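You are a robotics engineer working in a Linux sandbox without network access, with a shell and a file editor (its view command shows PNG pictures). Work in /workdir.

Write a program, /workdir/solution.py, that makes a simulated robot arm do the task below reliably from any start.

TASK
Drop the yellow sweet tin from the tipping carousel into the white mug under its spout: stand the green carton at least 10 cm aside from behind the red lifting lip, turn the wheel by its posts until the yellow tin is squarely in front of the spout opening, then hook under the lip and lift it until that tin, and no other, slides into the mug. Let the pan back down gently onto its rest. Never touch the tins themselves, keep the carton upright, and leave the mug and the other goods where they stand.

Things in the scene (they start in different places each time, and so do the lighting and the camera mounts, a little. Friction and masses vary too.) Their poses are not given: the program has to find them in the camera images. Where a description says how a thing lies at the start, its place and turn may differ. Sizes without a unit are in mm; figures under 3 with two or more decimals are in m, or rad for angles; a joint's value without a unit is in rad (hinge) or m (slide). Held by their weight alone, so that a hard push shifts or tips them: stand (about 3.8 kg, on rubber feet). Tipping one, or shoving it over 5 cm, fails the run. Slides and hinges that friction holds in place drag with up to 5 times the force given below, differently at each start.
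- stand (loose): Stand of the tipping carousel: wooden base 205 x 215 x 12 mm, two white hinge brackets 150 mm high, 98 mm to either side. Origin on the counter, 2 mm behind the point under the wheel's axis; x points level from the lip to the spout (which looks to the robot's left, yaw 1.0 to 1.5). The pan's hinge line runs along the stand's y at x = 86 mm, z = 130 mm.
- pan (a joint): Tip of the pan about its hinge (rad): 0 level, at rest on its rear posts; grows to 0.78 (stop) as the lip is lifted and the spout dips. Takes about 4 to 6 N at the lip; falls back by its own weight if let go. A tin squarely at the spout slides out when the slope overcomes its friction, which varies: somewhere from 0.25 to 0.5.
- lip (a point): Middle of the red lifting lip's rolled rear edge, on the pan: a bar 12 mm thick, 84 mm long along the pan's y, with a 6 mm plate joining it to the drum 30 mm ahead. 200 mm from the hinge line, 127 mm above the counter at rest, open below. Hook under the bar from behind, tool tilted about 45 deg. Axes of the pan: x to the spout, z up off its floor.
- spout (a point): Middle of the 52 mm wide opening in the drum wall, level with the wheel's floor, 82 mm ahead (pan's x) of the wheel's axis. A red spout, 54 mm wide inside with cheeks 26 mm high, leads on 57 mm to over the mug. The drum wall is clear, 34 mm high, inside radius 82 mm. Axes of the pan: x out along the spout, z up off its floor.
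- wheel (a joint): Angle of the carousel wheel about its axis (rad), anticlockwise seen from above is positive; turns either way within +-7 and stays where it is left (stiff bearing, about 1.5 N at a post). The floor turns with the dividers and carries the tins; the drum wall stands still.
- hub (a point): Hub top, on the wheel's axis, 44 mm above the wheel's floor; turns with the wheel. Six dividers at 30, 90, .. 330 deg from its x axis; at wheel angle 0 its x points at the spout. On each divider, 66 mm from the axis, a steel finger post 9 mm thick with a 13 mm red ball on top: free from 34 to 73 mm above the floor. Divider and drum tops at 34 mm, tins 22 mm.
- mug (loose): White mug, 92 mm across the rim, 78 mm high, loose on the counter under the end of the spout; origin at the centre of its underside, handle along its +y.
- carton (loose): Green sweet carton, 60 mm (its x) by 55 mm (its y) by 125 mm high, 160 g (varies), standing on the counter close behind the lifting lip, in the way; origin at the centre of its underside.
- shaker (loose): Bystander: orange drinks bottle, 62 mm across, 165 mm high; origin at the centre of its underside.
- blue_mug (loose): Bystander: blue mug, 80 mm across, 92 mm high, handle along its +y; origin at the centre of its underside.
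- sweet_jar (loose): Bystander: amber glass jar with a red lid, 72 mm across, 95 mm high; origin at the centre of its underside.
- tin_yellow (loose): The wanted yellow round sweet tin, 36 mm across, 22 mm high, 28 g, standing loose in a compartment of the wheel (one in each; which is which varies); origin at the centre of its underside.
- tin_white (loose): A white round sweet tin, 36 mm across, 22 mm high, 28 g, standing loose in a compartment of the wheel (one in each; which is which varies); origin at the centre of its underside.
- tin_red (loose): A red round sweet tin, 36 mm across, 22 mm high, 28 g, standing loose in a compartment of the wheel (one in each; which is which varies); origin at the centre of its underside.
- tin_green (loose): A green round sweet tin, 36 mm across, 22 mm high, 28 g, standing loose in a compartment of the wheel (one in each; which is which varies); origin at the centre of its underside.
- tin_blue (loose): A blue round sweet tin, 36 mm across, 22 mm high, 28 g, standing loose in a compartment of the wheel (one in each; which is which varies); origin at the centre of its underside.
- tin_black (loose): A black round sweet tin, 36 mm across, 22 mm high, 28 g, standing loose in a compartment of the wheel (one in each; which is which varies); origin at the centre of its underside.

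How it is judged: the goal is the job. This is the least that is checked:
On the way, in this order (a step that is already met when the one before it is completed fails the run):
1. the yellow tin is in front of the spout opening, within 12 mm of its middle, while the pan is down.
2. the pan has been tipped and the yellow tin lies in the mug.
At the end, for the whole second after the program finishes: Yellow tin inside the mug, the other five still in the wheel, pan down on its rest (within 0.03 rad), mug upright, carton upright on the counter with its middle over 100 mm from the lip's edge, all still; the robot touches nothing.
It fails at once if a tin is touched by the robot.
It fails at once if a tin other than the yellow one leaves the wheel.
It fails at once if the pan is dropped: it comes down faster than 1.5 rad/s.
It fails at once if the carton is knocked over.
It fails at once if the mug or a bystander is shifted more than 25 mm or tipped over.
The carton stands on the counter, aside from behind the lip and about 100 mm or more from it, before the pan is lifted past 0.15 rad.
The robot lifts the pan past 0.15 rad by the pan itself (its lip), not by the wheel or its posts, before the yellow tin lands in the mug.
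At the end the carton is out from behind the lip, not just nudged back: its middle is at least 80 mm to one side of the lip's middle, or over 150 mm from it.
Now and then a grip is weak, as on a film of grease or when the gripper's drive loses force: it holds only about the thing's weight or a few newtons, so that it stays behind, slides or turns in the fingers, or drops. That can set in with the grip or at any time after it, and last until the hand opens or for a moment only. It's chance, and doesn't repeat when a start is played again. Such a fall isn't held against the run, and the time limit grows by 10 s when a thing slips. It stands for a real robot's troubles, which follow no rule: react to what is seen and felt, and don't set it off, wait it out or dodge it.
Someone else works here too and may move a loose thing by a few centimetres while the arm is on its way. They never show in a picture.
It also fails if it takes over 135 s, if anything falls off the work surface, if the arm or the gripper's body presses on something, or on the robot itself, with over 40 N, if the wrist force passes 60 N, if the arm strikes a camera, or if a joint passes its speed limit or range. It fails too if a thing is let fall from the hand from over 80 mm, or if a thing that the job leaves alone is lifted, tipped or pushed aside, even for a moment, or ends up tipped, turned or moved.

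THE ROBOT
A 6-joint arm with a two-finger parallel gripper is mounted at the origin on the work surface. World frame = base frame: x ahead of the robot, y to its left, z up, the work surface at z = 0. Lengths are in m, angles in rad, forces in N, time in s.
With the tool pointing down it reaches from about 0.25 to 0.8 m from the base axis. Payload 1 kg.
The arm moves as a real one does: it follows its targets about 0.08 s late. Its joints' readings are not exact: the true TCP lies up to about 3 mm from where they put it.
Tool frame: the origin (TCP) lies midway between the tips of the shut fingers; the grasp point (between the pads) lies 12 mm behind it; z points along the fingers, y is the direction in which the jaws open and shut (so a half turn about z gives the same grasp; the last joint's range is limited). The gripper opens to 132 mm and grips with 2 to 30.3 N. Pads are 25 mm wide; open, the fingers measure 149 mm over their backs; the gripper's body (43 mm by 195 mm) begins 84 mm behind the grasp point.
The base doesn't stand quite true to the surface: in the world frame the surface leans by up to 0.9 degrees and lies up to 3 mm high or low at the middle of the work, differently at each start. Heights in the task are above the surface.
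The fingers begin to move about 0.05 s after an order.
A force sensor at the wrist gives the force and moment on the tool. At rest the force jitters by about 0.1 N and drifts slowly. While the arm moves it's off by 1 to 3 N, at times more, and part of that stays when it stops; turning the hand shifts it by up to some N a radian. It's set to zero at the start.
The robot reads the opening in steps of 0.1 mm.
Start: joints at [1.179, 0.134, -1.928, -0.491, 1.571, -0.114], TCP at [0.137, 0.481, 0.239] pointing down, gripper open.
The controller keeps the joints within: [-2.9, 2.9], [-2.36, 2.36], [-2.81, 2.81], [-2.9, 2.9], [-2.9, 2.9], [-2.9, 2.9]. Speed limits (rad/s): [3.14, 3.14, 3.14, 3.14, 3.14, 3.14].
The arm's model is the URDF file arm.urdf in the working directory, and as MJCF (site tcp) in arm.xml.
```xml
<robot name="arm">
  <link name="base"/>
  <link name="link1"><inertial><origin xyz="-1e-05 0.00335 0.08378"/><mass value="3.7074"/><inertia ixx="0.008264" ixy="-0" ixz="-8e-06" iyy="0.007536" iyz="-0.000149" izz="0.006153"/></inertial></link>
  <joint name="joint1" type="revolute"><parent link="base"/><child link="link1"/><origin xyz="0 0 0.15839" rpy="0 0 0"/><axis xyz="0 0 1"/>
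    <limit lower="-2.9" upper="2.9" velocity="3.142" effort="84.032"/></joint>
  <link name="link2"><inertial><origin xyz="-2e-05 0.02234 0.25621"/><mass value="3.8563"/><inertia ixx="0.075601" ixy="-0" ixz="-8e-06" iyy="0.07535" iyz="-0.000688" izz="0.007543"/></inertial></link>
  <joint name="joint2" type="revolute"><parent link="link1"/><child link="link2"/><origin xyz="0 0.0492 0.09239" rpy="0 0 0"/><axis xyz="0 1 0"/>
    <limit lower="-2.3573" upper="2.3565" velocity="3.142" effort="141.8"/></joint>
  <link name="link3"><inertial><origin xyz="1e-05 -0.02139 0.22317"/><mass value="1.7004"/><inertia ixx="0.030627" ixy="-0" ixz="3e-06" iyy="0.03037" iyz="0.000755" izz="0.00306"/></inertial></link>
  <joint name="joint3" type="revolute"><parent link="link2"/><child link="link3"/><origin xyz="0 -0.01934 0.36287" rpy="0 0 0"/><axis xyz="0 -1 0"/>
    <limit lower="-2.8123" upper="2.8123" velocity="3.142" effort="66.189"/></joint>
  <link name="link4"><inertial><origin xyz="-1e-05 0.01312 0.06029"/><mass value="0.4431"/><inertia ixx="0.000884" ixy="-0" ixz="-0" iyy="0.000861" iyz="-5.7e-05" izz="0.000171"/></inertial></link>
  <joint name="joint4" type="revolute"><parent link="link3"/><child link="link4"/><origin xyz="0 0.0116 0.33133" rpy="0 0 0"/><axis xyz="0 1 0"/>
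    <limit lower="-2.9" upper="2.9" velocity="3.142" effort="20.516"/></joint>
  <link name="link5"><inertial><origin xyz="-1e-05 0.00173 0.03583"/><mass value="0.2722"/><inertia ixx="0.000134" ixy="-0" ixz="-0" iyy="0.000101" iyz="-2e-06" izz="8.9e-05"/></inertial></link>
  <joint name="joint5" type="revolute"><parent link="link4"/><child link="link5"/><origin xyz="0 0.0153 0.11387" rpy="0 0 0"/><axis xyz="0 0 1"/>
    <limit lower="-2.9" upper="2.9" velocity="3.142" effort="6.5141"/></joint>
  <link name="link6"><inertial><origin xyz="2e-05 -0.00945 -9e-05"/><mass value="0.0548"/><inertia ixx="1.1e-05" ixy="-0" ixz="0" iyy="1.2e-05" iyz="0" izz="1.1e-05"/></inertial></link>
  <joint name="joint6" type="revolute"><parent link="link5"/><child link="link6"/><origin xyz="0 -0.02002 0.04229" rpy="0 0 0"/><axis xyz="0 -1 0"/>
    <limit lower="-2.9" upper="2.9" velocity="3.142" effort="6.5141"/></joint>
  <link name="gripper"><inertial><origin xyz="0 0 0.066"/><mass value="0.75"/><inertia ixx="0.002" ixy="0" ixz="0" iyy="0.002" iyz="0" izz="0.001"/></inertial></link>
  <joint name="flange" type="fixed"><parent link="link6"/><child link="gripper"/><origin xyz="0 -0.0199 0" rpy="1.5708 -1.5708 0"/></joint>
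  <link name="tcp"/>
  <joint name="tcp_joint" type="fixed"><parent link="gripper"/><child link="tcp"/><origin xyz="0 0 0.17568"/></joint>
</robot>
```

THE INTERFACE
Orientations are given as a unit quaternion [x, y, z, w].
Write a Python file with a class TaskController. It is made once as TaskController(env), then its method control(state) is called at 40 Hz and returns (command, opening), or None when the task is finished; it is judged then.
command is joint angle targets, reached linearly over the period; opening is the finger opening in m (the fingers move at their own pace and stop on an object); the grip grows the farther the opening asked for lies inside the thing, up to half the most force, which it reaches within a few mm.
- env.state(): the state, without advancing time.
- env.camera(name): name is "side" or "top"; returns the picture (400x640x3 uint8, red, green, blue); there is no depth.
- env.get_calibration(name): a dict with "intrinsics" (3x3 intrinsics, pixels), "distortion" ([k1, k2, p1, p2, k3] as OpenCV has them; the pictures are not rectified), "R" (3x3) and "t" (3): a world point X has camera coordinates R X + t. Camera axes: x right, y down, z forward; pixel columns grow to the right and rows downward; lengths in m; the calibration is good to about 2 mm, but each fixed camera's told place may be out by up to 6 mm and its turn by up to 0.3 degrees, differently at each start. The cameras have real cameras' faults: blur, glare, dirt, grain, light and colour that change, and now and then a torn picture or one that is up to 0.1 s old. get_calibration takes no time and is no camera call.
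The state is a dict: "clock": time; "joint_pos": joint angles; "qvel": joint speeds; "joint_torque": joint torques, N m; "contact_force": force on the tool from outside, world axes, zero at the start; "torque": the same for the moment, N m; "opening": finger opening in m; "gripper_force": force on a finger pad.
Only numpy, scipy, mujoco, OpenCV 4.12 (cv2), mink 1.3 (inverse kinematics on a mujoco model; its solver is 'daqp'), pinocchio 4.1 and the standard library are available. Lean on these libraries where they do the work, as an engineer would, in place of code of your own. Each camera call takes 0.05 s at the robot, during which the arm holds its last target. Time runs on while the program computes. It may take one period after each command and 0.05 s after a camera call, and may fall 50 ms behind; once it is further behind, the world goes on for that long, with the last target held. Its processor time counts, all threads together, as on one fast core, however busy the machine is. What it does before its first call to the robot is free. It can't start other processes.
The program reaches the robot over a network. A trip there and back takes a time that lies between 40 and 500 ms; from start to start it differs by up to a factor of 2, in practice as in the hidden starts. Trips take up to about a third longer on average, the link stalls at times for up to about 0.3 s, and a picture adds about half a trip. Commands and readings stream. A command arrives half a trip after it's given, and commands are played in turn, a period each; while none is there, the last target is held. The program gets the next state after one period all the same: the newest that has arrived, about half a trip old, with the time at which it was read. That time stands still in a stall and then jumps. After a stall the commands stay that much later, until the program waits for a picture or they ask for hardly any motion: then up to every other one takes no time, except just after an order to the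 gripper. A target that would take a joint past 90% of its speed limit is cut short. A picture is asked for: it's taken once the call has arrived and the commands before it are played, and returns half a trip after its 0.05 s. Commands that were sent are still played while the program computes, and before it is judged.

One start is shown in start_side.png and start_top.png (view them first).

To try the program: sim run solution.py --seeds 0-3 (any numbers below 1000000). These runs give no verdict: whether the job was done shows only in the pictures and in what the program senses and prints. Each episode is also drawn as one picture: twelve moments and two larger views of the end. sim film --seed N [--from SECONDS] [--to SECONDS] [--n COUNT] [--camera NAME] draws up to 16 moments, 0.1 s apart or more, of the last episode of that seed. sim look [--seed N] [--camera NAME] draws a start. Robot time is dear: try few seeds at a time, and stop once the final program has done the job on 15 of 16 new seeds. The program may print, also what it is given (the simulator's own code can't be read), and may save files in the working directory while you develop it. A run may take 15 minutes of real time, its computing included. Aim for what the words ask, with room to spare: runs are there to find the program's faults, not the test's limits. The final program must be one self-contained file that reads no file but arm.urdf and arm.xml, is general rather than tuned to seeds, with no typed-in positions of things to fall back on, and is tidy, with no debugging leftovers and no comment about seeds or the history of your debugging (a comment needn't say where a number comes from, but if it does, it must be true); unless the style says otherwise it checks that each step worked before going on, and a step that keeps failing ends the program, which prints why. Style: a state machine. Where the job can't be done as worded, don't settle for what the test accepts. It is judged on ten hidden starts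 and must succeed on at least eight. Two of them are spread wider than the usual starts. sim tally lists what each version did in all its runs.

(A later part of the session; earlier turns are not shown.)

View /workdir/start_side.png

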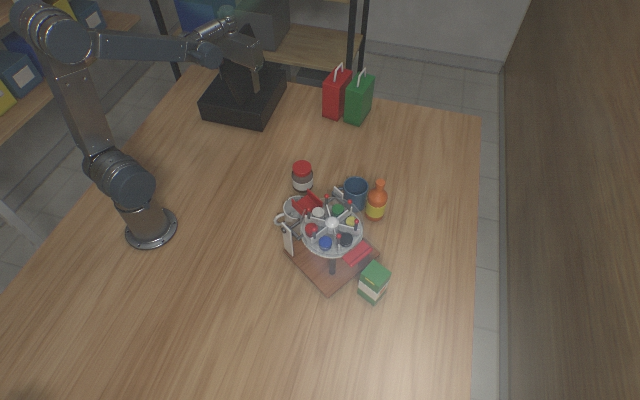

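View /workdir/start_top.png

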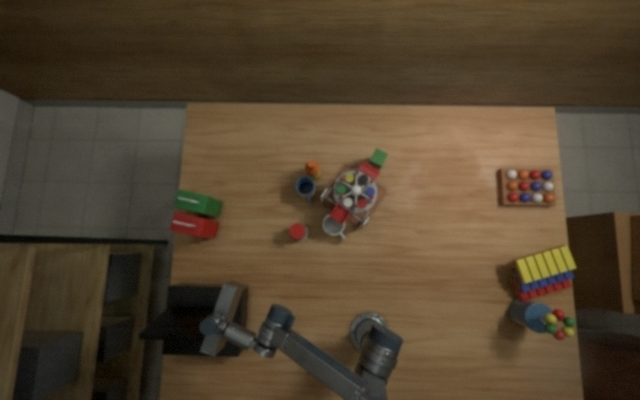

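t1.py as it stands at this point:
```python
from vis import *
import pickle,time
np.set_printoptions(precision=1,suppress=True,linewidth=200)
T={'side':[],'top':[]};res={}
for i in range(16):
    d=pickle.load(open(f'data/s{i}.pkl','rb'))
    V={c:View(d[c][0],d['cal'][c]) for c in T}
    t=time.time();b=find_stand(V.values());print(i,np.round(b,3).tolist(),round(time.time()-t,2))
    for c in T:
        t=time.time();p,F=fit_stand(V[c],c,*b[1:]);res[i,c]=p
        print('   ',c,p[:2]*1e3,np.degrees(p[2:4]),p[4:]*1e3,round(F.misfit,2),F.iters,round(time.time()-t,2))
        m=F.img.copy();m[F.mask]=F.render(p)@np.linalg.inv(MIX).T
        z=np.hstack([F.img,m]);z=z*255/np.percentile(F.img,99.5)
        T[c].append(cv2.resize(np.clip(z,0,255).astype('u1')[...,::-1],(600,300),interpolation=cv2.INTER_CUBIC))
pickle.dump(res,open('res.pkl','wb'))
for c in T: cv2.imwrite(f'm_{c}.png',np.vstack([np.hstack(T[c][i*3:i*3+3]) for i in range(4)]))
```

```bash
cd /workdir; cat > solution.py <<'E'
"""Drop the yellow tin from the tipping carousel into the mug.

A state machine.  SURVEY fits a model of the scene to both cameras and picks the next job that is
still open: CLEAR_CARTON, TURN_WHEEL or TIP_PAN.  Every job returns to SURVEY, which so checks its
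result.  A job that keeps failing ends the program with the reason printed.

Lengths are in m and angles in rad.  The carousel's frame has its origin on the counter under the
wheel's axis, x towards the spout and z up.
"""
from collections import Counter
from dataclasses import dataclass
from enum import Enum, auto

import cv2
import mink
import mujoco
import numpy as np
from scipy.interpolate import CubicSpline
from scipy.spatial.transform import Rotation

cv2.setNumThreads(1)

PERIOD = 0.025
TIME_LIMIT = 135.0
CAMERAS = ("side", "top")
SIXTH = np.pi / 3
UP = np.array([0.0, 0.0, 1.0])

# Carousel, in its own frame.
FLOOR_Z = 0.130
TIN_TOP_Z = FLOOR_Z + 0.022
DIVIDER_TOP_Z = FLOOR_Z + 0.034
TIN_ORBIT = 0.057
POST_ORBIT = 0.066
HINGE = np.array([0.084, 0.0, 0.130])
LIP = np.array([-0.116, 0.0, 0.127])
BAR_RADIUS = 0.006
SPOUT_END_X = 0.139
MUG_X = 0.155

# Carton, taken as square in plan, and gripper.
CARTON_HALF = 0.029
CARTON_HEIGHT = 0.125
JAWS_WIDE = 0.132
FINGER_HALF_WIDTH = 0.0125
FINGER_THICKNESS = 0.0085


class Stop(Exception):
    """The job cannot go on; the message says why."""


# ---------------------------------------------------------------------------------- geometry

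def wrap(angle, period=2 * np.pi):
    return (angle + period / 2) % period - period / 2


def rot_z(angle):
    c, s = np.cos(angle), np.sin(angle)
    return np.array([[c, -s, 0.0], [s, c, 0.0], [0.0, 0.0, 1.0]])


def rot_y(angle):
    return Rotation.from_rotvec([0.0, angle, 0.0]).as_matrix()


def polar(radius, angle, z=0.0):
    return np.array([radius * np.cos(angle), radius * np.sin(angle), z])


def to_world(pose, points):
    """Points of the frame pose = (x, y, yaw), in the world."""
    return np.asarray(points) @ rot_z(pose[2]).T + [pose[0], pose[1], 0.0]


def to_local(pose, points):
    return (np.asarray(points) - [pose[0], pose[1], 0.0]) @ rot_z(pose[2])


def box(xs, ys, zs):
    return np.array([[x, y, z] for x in xs for y in ys for z in zs])


def cylinder(radius, zs, centre=(0.0, 0.0), sides=16):
    ring = np.arange(sides) * 2 * np.pi / sides
    return np.array([polar(radius, a, z) for z in zs for a in ring]) + [*centre, 0.0]


def ball(radius, centre):
    rings = [cylinder(radius * np.cos(e), [radius * np.sin(e)], sides=8)
             for e in (-1.1, -0.55, 0.0, 0.55, 1.1)]
    return np.vstack(rings) + centre


def pointing_down(jaw_angle):
    """Tool orientation with the fingers straight down and the jaws opening along jaw_angle."""
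    return rot_z(jaw_angle) @ np.array([[0.0, 1.0, 0.0], [1.0, 0.0, 0.0], [0.0, 0.0, -1.0]])


# ------------------------------------------------------------------------------------ pictures

CELL = 0.004
PLAN_X, PLAN_Y = np.meshgrid(np.arange(0.10, 0.92, CELL), np.arange(-0.45, 0.55, CELL),
                             indexing="ij")


class View:
    """An undistorted picture, its camera, and the mask of the pixels the arm does not cover."""

    def __init__(self, name, picture, calibration, offset, arm_hulls):
        self.blur = {"side": 0.6, "top": 1.6}[name]
        self.K, self.R = calibration["intrinsics"], calibration["R"]
        self.t = calibration["t"] + self.R @ offset
        self.rgb = cv2.undistort(picture, self.K, calibration["distortion"]).astype(np.float32)
        self.clear = ~self.silhouette(arm_hulls)

    @property
    def eye(self):
        return -self.R.T @ self.t

    def project(self, points):
        rays = (points @ self.R.T + self.t) @ self.K.T
        return rays[..., :2] / rays[..., 2:]

    def silhouette(self, hulls):
        mask = np.zeros(self.rgb.shape[:2], np.uint8)
        for hull in hulls:
            cv2.fillConvexPoly(mask, cv2.convexHull(self.project(hull).round().astype(np.int32)), 1)
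        return mask > 0

    def plan(self, z):
        """The picture laid on the level plane at height z, as log colours, and where it is clear."""
        pixels = self.project(np.dstack([PLAN_X, PLAN_Y, np.full_like(PLAN_X, z)])).astype(np.float32)
        rgb = cv2.GaussianBlur(cv2.remap(self.rgb, pixels, None, cv2.INTER_LINEAR), (0, 0), 0.7)
        clear = cv2.remap(self.clear.astype(np.uint8), pixels, None, cv2.INTER_NEAREST) > 0
        return np.log(rgb + 8), clear

    def tints(self, z):
        """Plans of log(red/green) and log(green/blue), less the counter's own, and the counter's."""
        logs, clear = self.plan(z)
        tints = logs[..., :2] - logs[..., 1:]
        counter = np.median(tints[clear], axis=0)
        tints = (tints - counter) * clear[..., None]
        return tints[..., 0], tints[..., 1], counter


def plan_in(pose):
    """The plan's cell coordinates in the frame pose."""
    local = to_local(pose, np.dstack([PLAN_X, PLAN_Y, np.zeros_like(PLAN_X)]))
    return local[..., 0], local[..., 1]


def template_grid(half_size):
    ticks = np.arange(-round(half_size / CELL), round(half_size / CELL) + 1) * CELL
    return np.meshgrid(ticks, ticks, indexing="ij")


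def correlate(plan, inside, outside=None):
    """The plan's mean under the template inside, less its mean under outside, at every cell."""
    kernel = inside / inside.sum() - (0 if outside is None else outside / outside.sum())
    return cv2.filter2D(plan.astype(np.float32), -1, kernel.astype(np.float32))


def peak(scores):
    cell = np.unravel_index(scores.argmax(), scores.shape)
    return scores[cell], PLAN_X[cell], PLAN_Y[cell]


def spot_carousel(views):
    """Rough (x, y, yaw) of the carousel: a grey disc between the red lip and the red spout."""
    red = grey = 0.0
    for view in views:
        rg, gb, counter = view.tints(FLOOR_Z + 0.005)
        red += np.clip((rg - gb - 0.15) / 0.4, 0, 1)
        grey += np.clip(-1.5 * (rg + gb) / max(counter.sum(), 0.2), 0, 1)
    gx, gy = template_grid(0.168)
    disc = correlate(grey, np.hypot(gx, gy) < 0.085)
    candidates = []
    for yaw in np.radians(np.arange(0, 360, 8)):
        x, y = gx * np.cos(yaw) + gy * np.sin(yaw), gy * np.cos(yaw) - gx * np.sin(yaw)
        inside, near = (
            (abs(x + 0.104) < 0.018 + rim) & (abs(y) < 0.042 + rim)
            | (abs(x - 0.110) < 0.028 + rim) & (abs(y) < 0.030 + rim) for rim in (0.0, 0.016))
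        candidates.append((*peak(correlate(red, inside, near & ~inside) * disc), yaw))
    return np.array(max(candidates)[1:])


def spot_carton(views, carousel):
    """Rough (x, y) of the carton's green top, outside the drum; None if there is none."""
    gx, gy = template_grid(0.03)
    green = 1.0
    for view in views:
        rg, _, _ = view.tints(CARTON_HEIGHT)
        green *= correlate(np.clip((-rg - 0.1) / 0.25, 0, 1), np.hypot(gx, gy) < CARTON_HALF)
    x, y = plan_in(carousel)
    score, *place = peak(green * (np.hypot(x, y) > 0.11) * (np.hypot(x - LIP[0], y) < 0.35))
    return np.array(place) if score > 0.1 else None


def spot_mug(views, carousel):
    """(x, y) of the mug's white rim in the carousel's frame."""
    radius = np.hypot(*template_grid(0.064))
    rim = sum(correlate(view.plan(0.078)[0][..., 2], abs(radius - 0.044) < 0.003,
                        abs(radius - 0.055) < 0.004) for view in views)
    x, y = plan_in(carousel)
    _, *place = peak(np.where(np.hypot(x - MUG_X, y) < 0.07, rim, -np.inf))
    return to_local(carousel, [*place, 0.0])[:2]


def clutter_plan(views):
    """Cells where no camera sees the bare counter's colour."""
    odd = [np.hypot(*view.tints(0.05)[:2]) > 0.16 for view in views]
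    return np.logical_and.reduce(odd)


def yellowness(rgb):
    red, green, blue = np.log(np.maximum(rgb, 0) + 8).T
    return np.minimum(red, green) - blue - abs(red - green)


# -------------------------------------------------------------------------------- model fitting

class Model:
    """Convex parts, each of one colour and fixed in one of several frames that slide and turn."""

    def __init__(self, parts):
        """parts: (layer, colour name, frame index, corner points); higher layers hide lower ones."""
        self.colour_index = {"counter": 0}
        for _, name, _, _ in parts:
            self.colour_index.setdefault(name, len(self.colour_index))
        self.layers = np.array([part[0] for part in parts])
        self.labels = [self.colour_index[part[1]] for part in parts]
        self.frame_of = np.concatenate([np.full(len(part[3]), part[2]) for part in parts])
        self.points = np.vstack([part[3] for part in parts])
        ends = np.cumsum([len(part[3]) for part in parts])
        self.spans = [slice(end - len(part[3]), end) for end, part in zip(ends, parts)]

    def place(self, params):
        x, y, yaw = self.frames(params)[self.frame_of].T
        c, s = np.cos(yaw), np.sin(yaw)
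        px, py, pz = self.points.T
        return np.column_stack([x + c * px - s * py, y + s * px + c * py, pz])


class CarouselModel(Model):
    """Parameters: x, y, yaw, the wheel's angle in the world, and each tin's radial and tangential
    offset from the middle of its compartment.  Compartment k lies at the wheel's angle + k sixths."""

    steps = np.r_[0.002, 0.002, 0.02, 0.03, np.full(12, 0.002)]
    stiffness = np.r_[np.zeros(4), np.full(12, 0.5)]
    rigid = [[0], [1], [2], [3]]
    with_tins = rigid + [list(range(4, 16, 2)), list(range(5, 16, 2))]
    surroundings = [
        (0, "base", 0, box((-0.1045, 0.1005), (-0.1075, 0.1075), (0, 0.012))),
        (4, "lip", 0, box((-0.113, -0.084), (-0.042, 0.042), (0.124, 0.130))),
        (5, "bar", 0, box((-0.119, -0.108), (-0.042, 0.042), (0.122, 0.132))),
        (6, "pan", 0, cylinder(0.086, (FLOOR_Z - 0.004, FLOOR_Z), sides=32))]

    def __init__(self):
        lower, upper = (FLOOR_Z, TIN_TOP_Z), (TIN_TOP_Z, DIVIDER_TOP_Z)
        parts = self.surroundings + [
            (1, "mug", 0, cylinder(0.046, (0, 0.078), (MUG_X, 0))),
            (2, "mug inside", 0, cylinder(0.041, [0.078], (MUG_X, 0))),
            (7, "spout", 0, box((0.080, SPOUT_END_X), (-0.03, 0.03), (FLOOR_Z - 0.003, FLOOR_Z))),
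            (10, "hub", 1, cylinder(0.016, lower)),
            (12, "hub", 1, cylinder(0.016, upper)),
            (14, "hub top", 1, cylinder(0.016, (DIVIDER_TOP_Z, FLOOR_Z + 0.039)))]
        for side in (-1, 1):
            parts += [
                (3, "bracket", 0, box((0.058, 0.098), (side * 0.095, side * 0.101), (0.012, 0.150))),
                (8, "cheek", 0, box((0.076, SPOUT_END_X), (side * 0.027, side * 0.030),
                                    (FLOOR_Z, FLOOR_Z + 0.026)))]
        for k in range(6):
            along = (k + 0.5) * SIXTH
            arc = [polar(0.076, a, FLOOR_Z) for a in np.linspace(along - SIXTH, along, 5)]
            knob = polar(POST_ORBIT, along, FLOOR_Z + 0.067)
            low, high, top = (box((0.012, 0.077), (-0.0015, 0.0015), zs) @ rot_z(along).T
                              for zs in (lower, upper, [DIVIDER_TOP_Z]))
            parts += [
                (9, f"floor {k}", 1, np.array([FLOOR_Z * UP] + arc)),
                (10, f"tin side {k}", 2 + k, cylinder(0.018, lower)),
                (11, f"tin {k}", 2 + k, cylinder(0.018, [TIN_TOP_Z])),
                (10, f"divider {k}", 1, low),
                (12, f"divider {k}", 1, high),
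                (13, "divider top", 1, top),
                (15, "post", 1, cylinder(0.0045, (DIVIDER_TOP_Z, knob[2]), knob[:2], 8)),
                (16, "knob", 1, ball(0.0065, knob))]
        super().__init__(parts)

    @staticmethod
    def tins(params):
        """Middles of the six tins' tops, in the world."""
        angles = params[3] + np.arange(6) * SIXTH
        radial, tangential = TIN_ORBIT + params[4::2], params[5::2]
        return np.column_stack([params[0] + radial * np.cos(angles) - tangential * np.sin(angles),
                                params[1] + radial * np.sin(angles) + tangential * np.cos(angles),
                                np.full(6, TIN_TOP_Z)])

    def frames(self, params):
        return np.vstack([params[:3], params[[0, 1, 3]], self.tins(params) * [1, 1, 0]])

    @staticmethod
    def region(params):
        return [to_world(params, hull) for hull in (
            cylinder(0.086, (FLOOR_Z - 0.004, DIVIDER_TOP_Z)),
            cylinder(0.076, (FLOOR_Z, FLOOR_Z + 0.075)),
            box((-0.132, -0.08), (-0.052, 0.052), (FLOOR_Z - 0.005, FLOOR_Z)),
            box((0.08, 0.149), (-0.04, 0.04), (FLOOR_Z, FLOOR_Z + 0.026)))]


class CartonModel(Model):
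    """Parameters: x, y, yaw.  The carousel's near parts serve as a background that stays put."""

    steps = np.array([0.002, 0.002, 0.06])
    stiffness = np.zeros(3)
    rigid = [[0], [1], [2]]

    def __init__(self, carousel):
        self.carousel = carousel[:3]
        span = (-CARTON_HALF, CARTON_HALF)
        parts = CarouselModel.surroundings + [(2, "top", 1, box(span, span, [CARTON_HEIGHT]))]
        for k in range(4):
            for name, zs in (("green", (0, 0.035)), ("label", (0.035, 0.085)),
                             ("green", (0.085, CARTON_HEIGHT))):
                parts.append((1, f"{name} {k}", 1, box([CARTON_HALF], span, zs) @ rot_z(k * np.pi / 2).T))
        super().__init__(parts)

    def frames(self, params):
        return np.vstack([self.carousel, params])

    @staticmethod
    def region(params):
        return [to_world(params, cylinder(0.056, (0, CARTON_HEIGHT)))]


class Fit:
    """Fits a model to one view by drawing it and comparing.  The parts' colours are free, so the
    fit follows any light, and differences of hue count for more than those of brightness."""

    FINE = 3
    MIX = np.array([[0.2, 0.2, 0.2], [0.7, -0.7, 0.0], [0.35, 0.35, -0.7]], np.float32).T

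    def __init__(self, view, model, params):
        self.view, self.model, self.params = view, model, np.array(params, float)
        region = view.silhouette(model.region(self.params))
        left, top, self.width, self.height = cv2.boundingRect(region.astype(np.uint8))
        self.corner = np.array([left, top])
        window = np.s_[top:top + self.height, left:left + self.width]
        self.mask = (region & view.clear)[window]
        self.seen = self.mask.sum() / max(region.sum(), 1)
        self.pixels = view.rgb[window][self.mask]
        self.misfit = np.inf

    def draw(self, params, paints, channels):
        """The model, FINE times the picture's scale, with each colour label drawn in its paint."""
        canvas = np.tile(np.uint8(paints[0]), (self.height * self.FINE, self.width * self.FINE, 1))
        pixels = (self.view.project(self.model.place(params)) - self.corner + 0.5) * self.FINE - 0.5
        pixels = (pixels * 16).round().astype(np.int32)
        for part in self.order:
            cv2.fillConvexPoly(canvas, cv2.convexHull(pixels[self.model.spans[part]]),
                               paints[self.model.labels[part]], cv2.LINE_8, 4)
        return canvas

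    def render(self, params):
        fine = self.draw(params, self.colours.clip(0, 255).tolist(), 3)
        image = cv2.resize(fine, (self.width, self.height), interpolation=cv2.INTER_AREA)
        return cv2.GaussianBlur(image.astype(np.float32), (0, 0), self.view.blur)[self.mask]

    def colour(self):
        """Finds the colours that suit the present parameters best, and the misfit that remains."""
        points = self.model.place(self.params)[:, :2] - self.view.eye[:2]
        distance = [np.linalg.norm(points[span].mean(0)) for span in self.model.spans]
        self.order = np.lexsort((-np.array(distance), self.model.layers))
        count = len(self.model.colour_index)
        labels = self.draw(self.params, [[n] for n in range(count)], 1)[..., 0]
        rows, columns = np.ogrid[:labels.shape[0], :labels.shape[1]]
        bins = (rows // self.FINE * self.width + columns // self.FINE) * count + labels
        shares = np.bincount(bins.ravel(), minlength=self.mask.size * count).astype(np.float32)
        shares = shares.reshape(self.height, self.width, count) / self.FINE ** 2
        self.shares = cv2.GaussianBlur(shares, (0, 0), self.view.blur)[self.mask]
        means = (self.shares.T @ self.pixels + self.pixels.mean(0) * 0.1) / (self.shares.sum(0)[:, None] + 0.1)
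        self.weights = np.ones(len(self.pixels), np.float32)
        for _ in range(2):
            self.colours = means + self.explain(self.pixels - self.shares @ means)
            self.residual = (self.pixels - self.shares @ self.colours) @ self.MIX
            errors = np.linalg.norm(self.residual, axis=1)
            self.noise = max(np.median(errors), 1.0)
            self.weights = 1 / (1 + (errors / (2 * self.noise)) ** 2)
        contrast = np.linalg.norm((self.pixels - self.pixels.mean(0)) @ self.MIX, axis=1)
        self.misfit = errors.mean() / max(contrast.mean(), 1e-6)
        return self

    def explain(self, signal):
        """The change of the parts' colours that comes closest to a signal given per pixel."""
        weighted = (self.shares * self.weights[:, None]).T
        ridge = 0.5 * np.eye(len(weighted), dtype=np.float32)
        return np.linalg.solve(weighted @ self.shares + ridge, weighted @ signal)

    def slopes(self, probe):
        """Change of the picture per step of each probed parameter.  A probe of several parameters
        moves all the tins at once, and each pixel's change is put down to the nearest tin."""
        step = np.zeros_like(self.params)
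        step[probe] = self.model.steps[probe]
        change = (self.render(self.params + step) - self.render(self.params - step)) @ self.MIX / 2
        if len(probe) == 1:
            return [change]
        places = np.argwhere(self.mask)[:, ::-1] + self.corner
        tins = self.view.project(self.model.tins(self.params))
        nearest = np.linalg.norm(places[:, None] - tins, axis=2).argmin(1)
        return [change * (nearest == k)[:, None] for k in range(len(probe))]

    def refine(self, probes, rounds):
        """Robust Gauss-Newton on the probed parameters, with the colours projected out."""
        free = np.concatenate(probes)
        steps, stiffness = self.model.steps[free], self.model.stiffness[free]
        self.colour()
        for _ in range(rounds):
            slopes = np.stack([s for probe in probes for s in self.slopes(probe)], -1)
            slopes = slopes.reshape(len(self.pixels), -1)
            slopes = (slopes - self.shares @ self.explain(slopes)).reshape(-1, len(free))
            weighted = slopes.T * np.repeat(self.weights, 3) / self.noise ** 2
            move = np.linalg.solve(weighted @ slopes + np.diag(stiffness + 0.01),
                                   weighted @ self.residual.ravel() - stiffness * self.params[free] / steps)
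            self.params[free] += np.clip(1.2 * move, -2.5, 2.5) * steps
            self.colour()
            if abs(move).max() < 0.15:
                break
        return self

    def colour_of(self, name):
        return self.colours[self.model.colour_index[name]]


def best_start(view, model, starts):
    fits = [Fit(view, model, start) for start in starts]
    return min((fit.colour() for fit in fits if fit.seen > 0.25), key=lambda fit: fit.misfit, default=None)


def fit_carousel(views, model):
    """One fit per view, with the compartments numbered alike; None if a view does not show it."""
    rough = spot_carousel(views)
    wheels, fits = np.arange(6) * SIXTH / 6, []
    for view in reversed(views):
        fit = best_start(view, model, [np.r_[rough, wheel, np.zeros(12)] for wheel in wheels])
        if fit is None:
            return None
        fit.refine(model.rigid, 5)
        fits.insert(0, Fit(view, model, fit.params).refine(model.with_tins, 4))
        wheels = fit.params[3] + np.array([-0.1, 0.0, 0.1])
    return fits


def fit_carton(view, model, place, yaws):
    fit = best_start(view, model, [[*place, yaw] for yaw in yaws])
    if fit is not None:
        fit = Fit(view, model, fit.refine(model.rigid, 6).params).refine(model.rigid, 4)
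    return fit


@dataclass
class Scene:
    carousel: np.ndarray    # the CarouselModel's parameters
    carton: np.ndarray      # x, y, yaw
    mug: np.ndarray         # x, y in the carousel's frame
    tin: np.ndarray         # yellow tin in the carousel's frame; None if it has left the wheel
    tin_on_spout: bool
    clutter: np.ndarray


class Eyes:
    """Turns pictures into a Scene."""

    MAX_MISFIT = 0.62

    def __init__(self, env, arm):
        self.env, self.arm, self.model = env, arm, CarouselModel()
        self.offsets = None     # per camera, the shift that makes it agree with the other one
        self.yellow = None      # how yellow the wanted tin looks

    def view(self, name, joints):
        offset = self.offsets[name] if self.offsets else np.zeros(3)
        return View(name, self.env.camera(name), self.env.get_calibration(name), offset,
                    self.arm.hulls(joints))

    def scene(self, joints):
        """The scene, or a string that says what could not be made out."""
        views = [self.view(name, joints) for name in CAMERAS]
        fits = fit_carousel(views, self.model)
        if fits is None or max(fit.misfit for fit in fits) > self.MAX_MISFIT:
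            return "the carousel cannot be made out"
        gap = fits[0].params - fits[1].params
        if np.hypot(*gap[:2]) > (0.007 if self.offsets else 0.03) or abs(gap[2:4]).max() > 0.09:
            return "the cameras disagree about the carousel"
        carousel = np.mean([fit.params for fit in fits], axis=0)
        if not self.offsets:
            self.offsets = {name: np.r_[(fit.params - carousel)[:2], 0.0] for name, fit in zip(CAMERAS, fits)}
            for name, view in zip(CAMERAS, views):
                view.t = view.t + view.R @ self.offsets[name]

        carton = self.carton(views, carousel)
        if carton is None:
            return "the carton is not seen standing upright"

        whites = [fit.colour_of("hub top") for fit in fits]
        scores = np.mean([yellowness(np.array([fit.colour_of(f"tin {k}") for k in range(6)]) * white.mean() / white)
                          for fit, white in zip(fits, whites)], axis=0)
        if self.yellow is None:
            if scores.max() < np.sort(scores)[-2] + 0.12:
                return "no tin stands out as yellow"
            self.yellow = scores.max()
        in_wheel = scores.max() > 0.45 * self.yellow
        tin = to_local(carousel, self.model.tins(carousel)[scores.argmax()]) if in_wheel else None
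        on_spout = self.spout_yellowness(views, whites, carousel) > 0.45 * self.yellow
        return Scene(carousel, carton, spot_mug(views, carousel), tin, on_spout, clutter_plan(views))

    @staticmethod
    def spout_yellowness(views, whites, carousel):
        """How yellow the yellowest tin-sized patch along the spout looks to both cameras."""
        patch = cylinder(0.009, [TIN_TOP_Z], sides=8)
        scores = []
        for x in np.arange(0.07, SPOUT_END_X, 0.006):
            spots = [view.project(to_world(carousel, patch + [x, 0, 0])).round().astype(int) for view in views]
            scores.append(np.mean([yellowness(view.rgb[spot[:, 1], spot[:, 0]].mean(0) * white.mean() / white)
                                   for view, spot, white in zip(views, spots, whites)]))
        return max(scores)

    def carton(self, views, carousel):
        place = spot_carton(views, carousel)
        if place is None:
            return None
        model = CartonModel(carousel)
        fits = [fit_carton(view, model, place, np.arange(4) * np.pi / 8) for view in views]
        if None in fits or max(fit.misfit for fit in fits) > self.MAX_MISFIT:
            return None
        gap = fits[1].params - fits[0].params
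        if np.hypot(*gap[:2]) > 0.012:
            return None
        return fits[0].params + [gap[0] / 2, gap[1] / 2, wrap(gap[2], np.pi / 2) / 4]

    def carton_under_hand(self, joints, scene):
        """The carton's pose as the side camera sees it past the hand; None if it is not there."""
        fit = fit_carton(self.view("side", joints), CartonModel(scene.carousel),
                         scene.carton[:2], [scene.carton[2]])
        return fit.params if fit is not None and fit.misfit < self.MAX_MISFIT else None

    def carousel_moved(self, joints, scene):
        fit = Fit(self.view("side", joints), self.model, scene.carousel)
        if fit.seen < 0.3:
            return False
        shift = fit.refine(self.model.rigid[:2], 3).params - scene.carousel
        return np.hypot(*shift[:2]) > 0.006 or fit.misfit > self.MAX_MISFIT + 0.08


# ----------------------------------------------------------------------------------------- arm

class Arm:
    """Kinematics.  A pose is (position, rotation matrix) of the TCP."""

    ELBOW_UP = np.array([0.0, 0.45, -1.5, -0.38, np.pi / 2, 0.0])
    MIN_ELBOW_BEND = 0.25

    def __init__(self):
        self.model = mujoco.MjModel.from_xml_path("arm.xml")
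        self.config = mink.Configuration(self.model)
        self.task = mink.FrameTask("tcp", "site", position_cost=1.0, orientation_cost=0.3)
        self.joint_ball = ball(0.06, np.zeros(3))

    def pose(self, joints):
        self.config.update(joints)
        site = self.config.data.site("tcp")
        return site.xpos.copy(), site.xmat.reshape(3, 3).copy()

    def hulls(self, joints):
        """Convex hulls that cover the arm."""
        position, rotation = self.pose(joints)
        knots = [self.config.data.body(f"link{n}").xpos for n in (2, 3, 4, 6)]
        links = [np.vstack([self.joint_ball + a, self.joint_ball + b]) for a, b in zip(knots, knots[1:])]
        hand = [box((-0.028, 0.028), (-0.104, 0.104), (-0.185, -0.088))]
        hand += [box((-0.017, 0.017), (side * 0.061, side * 0.080), (-0.096, 0.004)) for side in (-1, 1)]
        return links + [hull @ rotation.T + position for hull in hand]

    def solve(self, pose, seed=None):
        """Joints for a pose or its twin with the jaws swapped, whichever is nearer the seed.  None
        if out of reach.  The last joint's range is left to the caller."""
        position, rotation = pose
        if seed is None:
            seed = self.ELBOW_UP + np.eye(6)[0] * np.arctan2(position[1], position[0])
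        if self.pose(seed)[1][:, 1] @ rotation[:, 1] < 0:
            rotation = rotation @ rot_z(np.pi)
        self.task.set_target(mink.SE3.from_rotation_and_translation(mink.SO3.from_matrix(rotation), position))
        for _ in range(25):
            step = mink.solve_ik(self.config, [self.task], 1.0, "daqp", damping=1e-6, limits=[])
            self.config.integrate_inplace(step, 0.5 / max(abs(step).max(), 0.5))
            if abs(step).max() < 1e-3:
                joints = self.config.q
                allowed = (abs(joints) < self.model.jnt_range[:, 1] - 0.1)[:5].all()
                reached = np.linalg.norm(self.pose(joints)[0] - position) < 5e-4
                return joints if allowed and reached and joints[2] < -self.MIN_ELBOW_BEND else None
        return None

    def path(self, poses, seed=None):
        """Joints for a row of poses; None if one is out of reach."""
        rows = []
        for pose in poses:
            seed = self.solve(pose, seed)
            if seed is None:
                return None
            rows.append(seed)
        return np.array(rows)


def line(start, end):
    """Poses on the straight way between two poses, turning to the nearer of the end's twins."""
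    twin = end[1] if start[1][:, 1] @ end[1][:, 1] >= 0 else end[1] @ rot_z(np.pi)
    turn = Rotation.from_matrix(twin @ start[1].T).as_rotvec()
    count = 3 + int(np.linalg.norm(end[0] - start[0]) / 0.03 + np.linalg.norm(turn) / 0.2)
    return [(start[0] + s * (end[0] - start[0]), Rotation.from_rotvec(s * turn).as_matrix() @ start[1])
            for s in np.linspace(0, 1, count)]


class Hook:
    """Poses of the shut fingers as a hook under the lip's bar.  The tool leans by tilt from the
    vertical, and points skew away from the pan's x, which saves reach."""

    OVERLAP = 0.024     # length of finger that reaches past the bar
    FOLLOW = 0.6        # share of the pan's turn that the tool follows

    def __init__(self, carousel, tilt, skew):
        self.carousel = carousel
        self.rotation = rot_z(skew) @ rot_y(-tilt) @ pointing_down(np.pi / 2)
        self.upright = rot_z(skew) @ pointing_down(np.pi / 2)

    def placed(self, position, rotation):
        return to_world(self.carousel, position), rot_z(self.carousel[2]) @ rotation

    def carrying(self, angle, back=0.0):
        """Pose in which the fingers' upper edge bears the bar with the pan tipped by angle."""
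        rotation = rot_y(self.FOLLOW * max(angle, 0.0)) @ self.rotation
        across, jaws, along = rotation.T
        normal = np.array([-along[2], 0.0, along[0]]) / np.hypot(along[0], along[2])
        thickness = FINGER_HALF_WIDTH * abs(across @ normal) + FINGER_THICKNESS * abs(jaws @ normal)
        bar = HINGE + rot_y(angle) @ (LIP - HINGE)
        tip = bar + self.OVERLAP * along - (BAR_RADIUS + thickness) * normal
        return self.placed(tip - [back, 0.0, 0.0], rotation)

    def entry(self):
        """Poses above, behind and under the lip."""
        behind, under = self.carrying(-0.06, back=0.04), self.carrying(-0.06)
        above = self.placed(LIP + [-0.036, 0.0, 0.06], self.upright)
        return above, behind, under


# ---------------------------------------------------------------------------------- controller

class State(Enum):
    SURVEY = auto()
    CLEAR_CARTON = auto()
    TURN_WHEEL = auto()
    TIP_PAN = auto()
    DONE = auto()


class TaskController:
    """Each state is a generator that yields once per control period and returns the next state."""

    MAX_TRIES = {State.CLEAR_CARTON: 4, State.TURN_WHEEL: 4, State.TIP_PAN: 3}
    TIME_NEEDED = {State.CLEAR_CARTON: 20.0, State.TURN_WHEEL: 12.0, State.TIP_PAN: 22.0}
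    TRAVEL_Z = 0.26
    BUMP = 18.0

    def __init__(self, env):
        self.arm = Arm()
        self.eyes = Eyes(env, self.arm)
        self.state = self.command = self.scene = None
        self.opening = JAWS_WIDE
        self.tries = Counter()
        self.tips = 0
        self.last_post = None   # the hand's angle about the wheel's axis when it last let go of a post
        self.machine = self.run()

    def control(self, state):
        self.state = state
        if self.command is None:
            self.command = np.array(state["joint_pos"])
        try:
            next(self.machine)
        except StopIteration:
            return None
        return self.command.copy(), self.opening

    def run(self):
        handlers = {State.SURVEY: self.survey, State.CLEAR_CARTON: self.clear_carton,
                    State.TURN_WHEEL: self.turn_wheel, State.TIP_PAN: self.tip_pan}
        state = State.SURVEY
        try:
            while state is not State.DONE:
                if state in self.MAX_TRIES:
                    self.tries[state] += 1
                    if self.tries[state] > self.MAX_TRIES[state]:
                        raise Stop(f"{state.name} has failed {self.MAX_TRIES[state]} times")
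                    if self.state["clock"] + self.TIME_NEEDED[state] > TIME_LIMIT:
                        raise Stop(f"no time is left for {state.name}")
                state = yield from handlers[state]()
            self.say("done: the yellow tin has gone down the spout and the pan is at rest")
        except Stop as reason:
            self.say(f"stopped: {reason}")

    def say(self, text):
        print(f"[{self.state['clock']:5.1f} s] {text}")

    # ------------------------------------------------------------------------------ states

    def survey(self):
        """Looks at the scene with the arm out of the way, and picks the next job."""
        if self.scene is not None:
            yield from self.park()
        for _ in range(5):
            scene = self.eyes.scene(self.command)
            yield
            if isinstance(scene, Scene):
                break
            self.say(f"{scene}; looking again")
        else:
            raise Stop(scene)
        self.scene = scene

        aside = to_local(scene.carousel, [*scene.carton[:2], 0.0])[1]
        tin = "out of the wheel" if scene.tin is None else f"at {np.round(scene.tin[:2] * 1000)} mm"
        self.say(f"carton {abs(aside) * 1000:.0f} mm aside, yellow tin {tin}")
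        if abs(aside) < 0.12:
            return State.CLEAR_CARTON
        if scene.tin is None and not scene.tin_on_spout:
            if not self.tips:
                raise Stop("the yellow tin is lost from sight")
            return State.DONE
        tolerance = 0.004 if self.tries[State.TURN_WHEEL] < 2 else 0.007
        if not scene.tin_on_spout and (scene.tin[0] < 0 or abs(scene.tin[1]) > tolerance):
            return State.TURN_WHEEL
        if np.hypot(scene.mug[0] - MUG_X, scene.mug[1]) > 0.035:
            raise Stop("the mug does not stand under the spout")
        return State.TIP_PAN

    def clear_carton(self):
        """Takes the carton from above and stands it beside the carousel."""
        hover_z, grip_z, clearance = CARTON_HEIGHT + 0.035, 0.075, 0.010
        scene = self.scene

        def over_carton(z):
            across = scene.carousel[2] + np.pi / 2
            return (np.r_[scene.carton[:2], z],
                    pointing_down(across + wrap(scene.carton[2] - across, np.pi / 2)))

        yield from self.travel(over_carton(hover_z), JAWS_WIDE)
        yield from self.settle()
        carton = self.eyes.carton_under_hand(self.command, scene)
        if carton is None or np.hypot(*(carton - scene.carton)[:2]) > 0.006:
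            self.say("the carton is no longer where it was")
            return State.SURVEY
        target = self.choose_carton_place()

        if not (yield from self.move(over_carton(grip_z), 0.07, self.bump_guard())):
            self.say("the hand met something on its way down to the carton")
            yield from self.move(over_carton(hover_z), 0.1)
            return State.SURVEY
        empty = yield from self.mean_force()
        yield from self.set_jaws(0.072, 0.2)
        yield from self.set_jaws(0.046, 0.04)
        yield from self.settle()
        width = self.state["opening"]

        if abs(width - 2 * CARTON_HALF) > 0.007:
            self.say(f"the jaws closed to {width * 1000:.0f} mm, not on the carton's sides")
        else:
            def slipping():
                return self.state["gripper_force"] < 6.0 or abs(self.state["opening"] - width) > 0.003

            bumped = self.bump_guard()
            held = yield from self.shift(clearance * UP, 0.02, slipping)
            load = (empty - (yield from self.mean_force()))[2]
            self.say(f"carton gripped at {width * 1000:.1f} mm, load {load:.1f} N")
            way = np.r_[target - scene.carton[:2], 0.0]
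            if not (held and (yield from self.shift(way, 0.06, lambda: slipping() or bumped()))):
                self.say("the grip is weak or the carton is caught; setting it down")
            yield from self.set_down(grip_z)
        yield from self.set_jaws(0.07, 0.05)
        yield from self.set_jaws(0.11, 0.2)
        yield from self.settle()
        yield from self.shift((hover_z - self.here()[0][2]) * UP, 0.15)
        return State.SURVEY

    def turn_wheel(self):
        """Cages a post's ball between the jaws and leads it round until the tin faces the spout."""
        hover_z, work_z = FLOOR_Z + 0.098, FLOOR_Z + 0.050
        wide, caged = 0.044, 0.0145
        scene = self.scene
        turn = -np.arctan2(scene.tin[1], scene.tin[0])
        start = self.choose_post(turn)

        def at_post(angle, z):
            return np.r_[scene.carousel[:2], 0.0] + polar(POST_ORBIT, angle, z), pointing_down(angle + np.pi / 2)

        self.say(f"turning the wheel by {np.degrees(turn):.0f} deg")
        yield from self.travel(at_post(start, hover_z), wide, spin=turn)
        yield from self.settle()
        if self.eyes.carousel_moved(self.command, scene):
            self.say("the carousel is no longer where it was")
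            return State.SURVEY
        self.last_post = None
        if (yield from self.move(at_post(start, work_z), 0.05, self.bump_guard())):
            yield from self.set_jaws(caged, 0.04)
            arc = [at_post(a, work_z) for a in np.linspace(start, start + turn, 3 + int(abs(turn) / 0.15))]
            if (yield from self.follow(self.plan(arc), abs(turn) / 0.75, self.bump_guard())):
                self.last_post = start + turn
            yield from self.set_jaws(0.034, 0.1)
            yield from self.settle()
        if self.last_post is None:
            self.say("the hand met resistance at the wheel")
        yield from self.shift((hover_z - self.here()[0][2]) * UP, 0.12)
        return State.SURVEY

    def tip_pan(self):
        """Hooks under the lip, lifts the pan, and lets it back down the same way."""
        top = 0.70 if self.tips else 0.62
        hook = self.choose_hook(top)
        above, behind, under = hook.entry()
        yield from self.travel(above, 0.0)
        yield from self.settle()
        if self.eyes.carousel_moved(self.command, self.scene):
            self.say("the carousel is no longer where it was")
            return State.SURVEY

        def swing(start, end, rate, guard=None):
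            arc = [hook.carrying(angle) for angle in np.linspace(start, end, 9)]
            return self.follow(self.plan(arc), abs(end - start) / rate, guard)

        if ((yield from self.move(behind, 0.08, self.bump_guard()))
                and (yield from self.move(under, 0.04, self.bump_guard()))):
            free = yield from self.mean_force()
            guard = self.bump_guard(25.0)
            if (yield from swing(-0.06, 0.18, 0.2, guard)):
                load = (free - (yield from self.mean_force()))[2]
                self.say(f"the lip bears {load:.1f} N on the hook")
                if load > 1.0:
                    self.tips += 1
                    if not (yield from swing(0.18, top, 0.11, guard)):
                        self.say("the pan resists being lifted further")
                    yield from self.wait(1.0)
            angles = np.linspace(-0.06, top, 100)
            tip = self.here()[0]
            reached = min(angles, key=lambda angle: np.linalg.norm(hook.carrying(angle)[0] - tip))
            if reached > 0.1:
                yield from swing(reached, 0.1, 0.3)
            yield from swing(min(reached, 0.1), -0.06, 0.12)
            yield from self.move(behind, 0.08)
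        else:
            self.say("the hook met something on its way under the lip")
            yield from self.shift(to_world([0, 0, self.scene.carousel[2]], [-0.015, 0, 0]), 0.05)
        yield from self.move(above, 0.12)
        return State.SURVEY

    # ----------------------------------------------------------------------------- choices

    def choose_carton_place(self):
        """The reachable place beside the carousel with the least clutter on the way and around."""
        carousel = self.scene.carousel
        x0, y0, _ = to_local(carousel, [*self.scene.carton[:2], 0.0])
        x, y = plan_in(carousel)
        clutter = self.scene.clutter & (np.hypot(x - x0, y - y0) > 0.06)
        clutter &= (x < -0.135) | (abs(y) > 0.125)
        options = []
        for side in (1, -1):
            for back in (0.015, 0.06):
                goal = np.array([min(x0, -0.15) - back, side * max(0.17, side * y0 + 0.13), 0.0])
                swept = np.logical_or.reduce([np.hypot(x - p[0], y - p[1]) < 0.09
                                              for p in np.linspace([x0, y0, 0.0], goal, 5)[2:]])
                place = to_world(carousel, goal)
                if self.arm.solve((place + 0.16 * UP, pointing_down(0.0))) is not None:
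                    cost = max((clutter & swept).sum() - 20, 0) + 100 * (np.hypot(*place[:2]) + back)
                    options.append((cost, *place[:2]))
        if not options:
            raise Stop("no place for the carton is within reach")
        return np.array(min(options)[1:])

    def choose_post(self, turn):
        """The angle about the wheel's axis at which to take a post."""
        carousel = self.scene.carousel
        posts = carousel[3] + (np.arange(6) + 0.5) * SIXTH
        if self.last_post is not None and abs(turn) < 0.4 and abs(wrap(posts - self.last_post)).min() < 0.2:
            # Going on from the same spot cancels the cameras' offset from the arm.
            return self.last_post

        def cost(post):
            middle = post + turn / 2
            joints = self.arm.solve((np.r_[carousel[:2], self.TRAVEL_Z], pointing_down(middle + np.pi / 2)))
            if joints is None:
                raise Stop("the wheel is out of reach")
            push_to_spout = np.sign(turn) * np.sin(carousel[2] - middle)
            return abs(wrap(joints[5], np.pi)) + 0.1 * push_to_spout

        return min(posts, key=cost)

    def choose_hook(self, top):
        """The hook nearest to a plain 45 deg that the arm reaches with its elbow well bent."""
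        for tilt, skew in ((45, 0), (43, 10), (41, 18), (39, 25), (37, 32), (34, 36), (30, 40)):
            for side in (-1, 1):
                hook = Hook(self.scene.carousel[:3], np.radians(tilt), side * np.radians(skew))
                path = self.arm.path([*hook.entry(), hook.carrying(top / 2), hook.carrying(top)])
                if path is not None and path[:, 2].max() < -0.45:
                    self.say(f"hooking the lip with the tool tilted {tilt} deg and skewed {side * skew} deg")
                    return hook
        raise Stop("the lip is out of reach")

    # ------------------------------------------------------------------------------ motion

    def here(self):
        return self.arm.pose(self.command)

    def force(self):
        return np.array(self.state["contact_force"])

    def bump_guard(self, limit=BUMP):
        before = self.force()
        return lambda: np.linalg.norm(self.force() - before) > limit

    def wait(self, seconds):
        for _ in range(round(seconds / PERIOD)):
            yield

    def settle(self, guard=None):
        """Waits until the readings show arm and jaws at rest on their targets; False if the guard trips."""
        quiet, opening = 0, self.state["opening"]
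        for _ in range(round(2.0 / PERIOD)):
            yield
            if guard and guard():
                return False
            state = self.state
            arrived = abs(state["joint_pos"] - self.command).max() < 0.004 and abs(state["qvel"]).max() < 0.02
            jaws_done = abs(state["opening"] - self.opening) < 0.002 or state["gripper_force"] > 2.0
            quiet = quiet + 1 if arrived and jaws_done and abs(state["opening"] - opening) < 2e-4 else 0
            opening = state["opening"]
            if quiet >= 4:
                break
        return True

    def mean_force(self):
        samples = []
        for _ in range(8):
            yield
            samples.append(self.force())
        return np.mean(samples, axis=0)

    def set_jaws(self, opening, speed):
        for self.opening in np.linspace(self.opening, opening, 2 + int(abs(opening - self.opening) / speed / PERIOD)):
            yield

    def plan(self, poses):
        path = self.arm.path(poses, self.command)
        if path is None or abs(path[:, 5]).max() > 2.88:
            raise Stop("a move leaves the arm's reach")
        path[0] = self.command
        return path

    def follow(self, path, cruise_time, guard=None, ramp=0.35):
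        """Runs through evenly spaced joint rows with smooth ramps at both ends.  A guarded move
        waits for its readings; if the guard trips, the arm returns to where that was felt."""
        spline = CubicSpline(np.linspace(0, 1, len(path)), path)
        cruise_time = max(cruise_time, abs(np.diff(path, axis=0)).max() * (len(path) - 1) / 1.4, ramp)
        times = np.arange(PERIOD, cruise_time + ramp, PERIOD)
        speed = np.sin(np.minimum(np.minimum(times, cruise_time + ramp - times) / ramp, 1) * np.pi / 2) ** 2
        for self.command in spline(np.cumsum(speed) / speed.sum()):
            yield
            if guard and guard():
                break
        else:
            if guard is None or (yield from self.settle(guard)):
                return True
        felt = np.array(self.state["joint_pos"])
        yield from self.follow(np.array([self.command, felt]), abs(felt - self.command).max() / 0.3)
        yield from self.settle()
        return False

    def move(self, pose, speed, guard=None):
        start = self.here()
        return self.follow(self.plan(line(start, pose)), np.linalg.norm(pose[0] - start[0]) / speed, guard)

    def shift(self, offset, speed, guard=None):
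        position, rotation = self.here()
        return self.move((position + offset, rotation), speed, guard)

    def set_down(self, grip_z):
        """Lowers the held carton slowly until the counter takes its weight."""
        hanging = yield from self.mean_force()
        depth = self.here()[0][2] - grip_z + 0.003
        yield from self.shift(-depth * UP, 0.007, lambda: (self.force() - hanging)[2] > 4.0)

    def overhead(self, pose):
        """The pose at travelling height above a pose, drawn in to where the arm reaches that high."""
        position, rotation = pose
        return np.r_[position[:2] * min(1.0, 0.73 / np.hypot(*position[:2])), self.TRAVEL_Z], rotation

    def travel(self, pose, opening, spin=0.0):
        """Goes up, across above everything, and down to a pose with the tool upright.  The last
        joint is left room for the tool to spin about the vertical afterwards."""
        if self.here()[0][2] < self.TRAVEL_Z - 0.005:
            yield from self.move(self.overhead(self.here()), 0.25)
        self.opening = opening
        goal = self.arm.solve(self.overhead(pose))
        if goal is None:
            raise Stop("a move leaves the arm's reach")
        goal[5] = wrap(goal[5] - spin / 2, np.pi) + spin / 2
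        yield from self.follow(np.array([self.command, goal]), 0.0, ramp=0.5)
        if pose[0][2] < self.TRAVEL_Z - 0.005:
            yield from self.move(pose, 0.2)

    def park(self):
        """Draws the arm back and to the right of the carousel, out of both cameras' way."""
        bearing = np.arctan2(self.scene.carousel[1], self.scene.carousel[0]) - 0.75
        yield from self.travel((polar(0.34, bearing, self.TRAVEL_Z), pointing_down(bearing + np.pi / 2)), JAWS_WIDE)
        yield from self.wait(0.2)
E
cat > t2.py <<'E'
from solution import *
import solution as S,pickle,time,sys
np.set_printoptions(precision=1,suppress=True,linewidth=200)
class Env:
    def __init__(s,d,k):s.d=d;s.k=k
    def camera(s,n):return s.d[n][s.k]
    def get_calibration(s,n):return s.d['cal'][n]
fc=S.fit_carton
def fc2(*a):
    f=fc(*a);print('      carton',f.params[:2]*1e3,np.degrees(f.params[2:]),round(f.misfit,2));return f
S.fit_carton=fc2
f0=S.fit_carousel
def f2(*a):
    fs=f0(*a)
    for f in fs:
        w=f.colour_of('hub top')
        print('      car',f.params[:2]*1e3,np.degrees(f.params[2:4]),round(f.misfit,2),(100*yellowness(np.array([f.colour_of(f"tin {k}") for k in range(6)])*w.mean()/w)).round())
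    return fs
S.fit_carousel=f2
if __name__=='__main__':
  for i in range(16):
    d=pickle.load(open(f'data/s{i}.pkl','rb'))
    c=TaskController(Env(d,1));t=time.time();sc=c.eyes.scene(d['st']['joint_pos']);t=time.time()-t
    if isinstance(sc,str):print(i,sc);continue
    c.scene=sc;c.state=d['st']
    print(i,round(t,2),'carton',to_local(sc.carousel,[*sc.carton[:2],0])[:2]*1e3,round(wrap(sc.carton[2]-sc.carousel[2],np.pi/2),2),'mug',sc.mug*1e3,'tin',sc.tin[:2]*1e3,sc.tin_on_spout,'place',to_local(sc.carousel,[*c.choose_carton_place(),0])*1e3)
    t=time.time();c.choose_hook(.62);print(round(time.time()-t,2))
E
OMP_NUM_THREADS=1 python t2.py; python -c "
from solution import *
a=Arm();print(a.pose(a.ELBOW_UP))
for j in(0,.3):print(a.solve((np.array([.5,0,.2]),pointing_down(np.pi/2+j))))"
```

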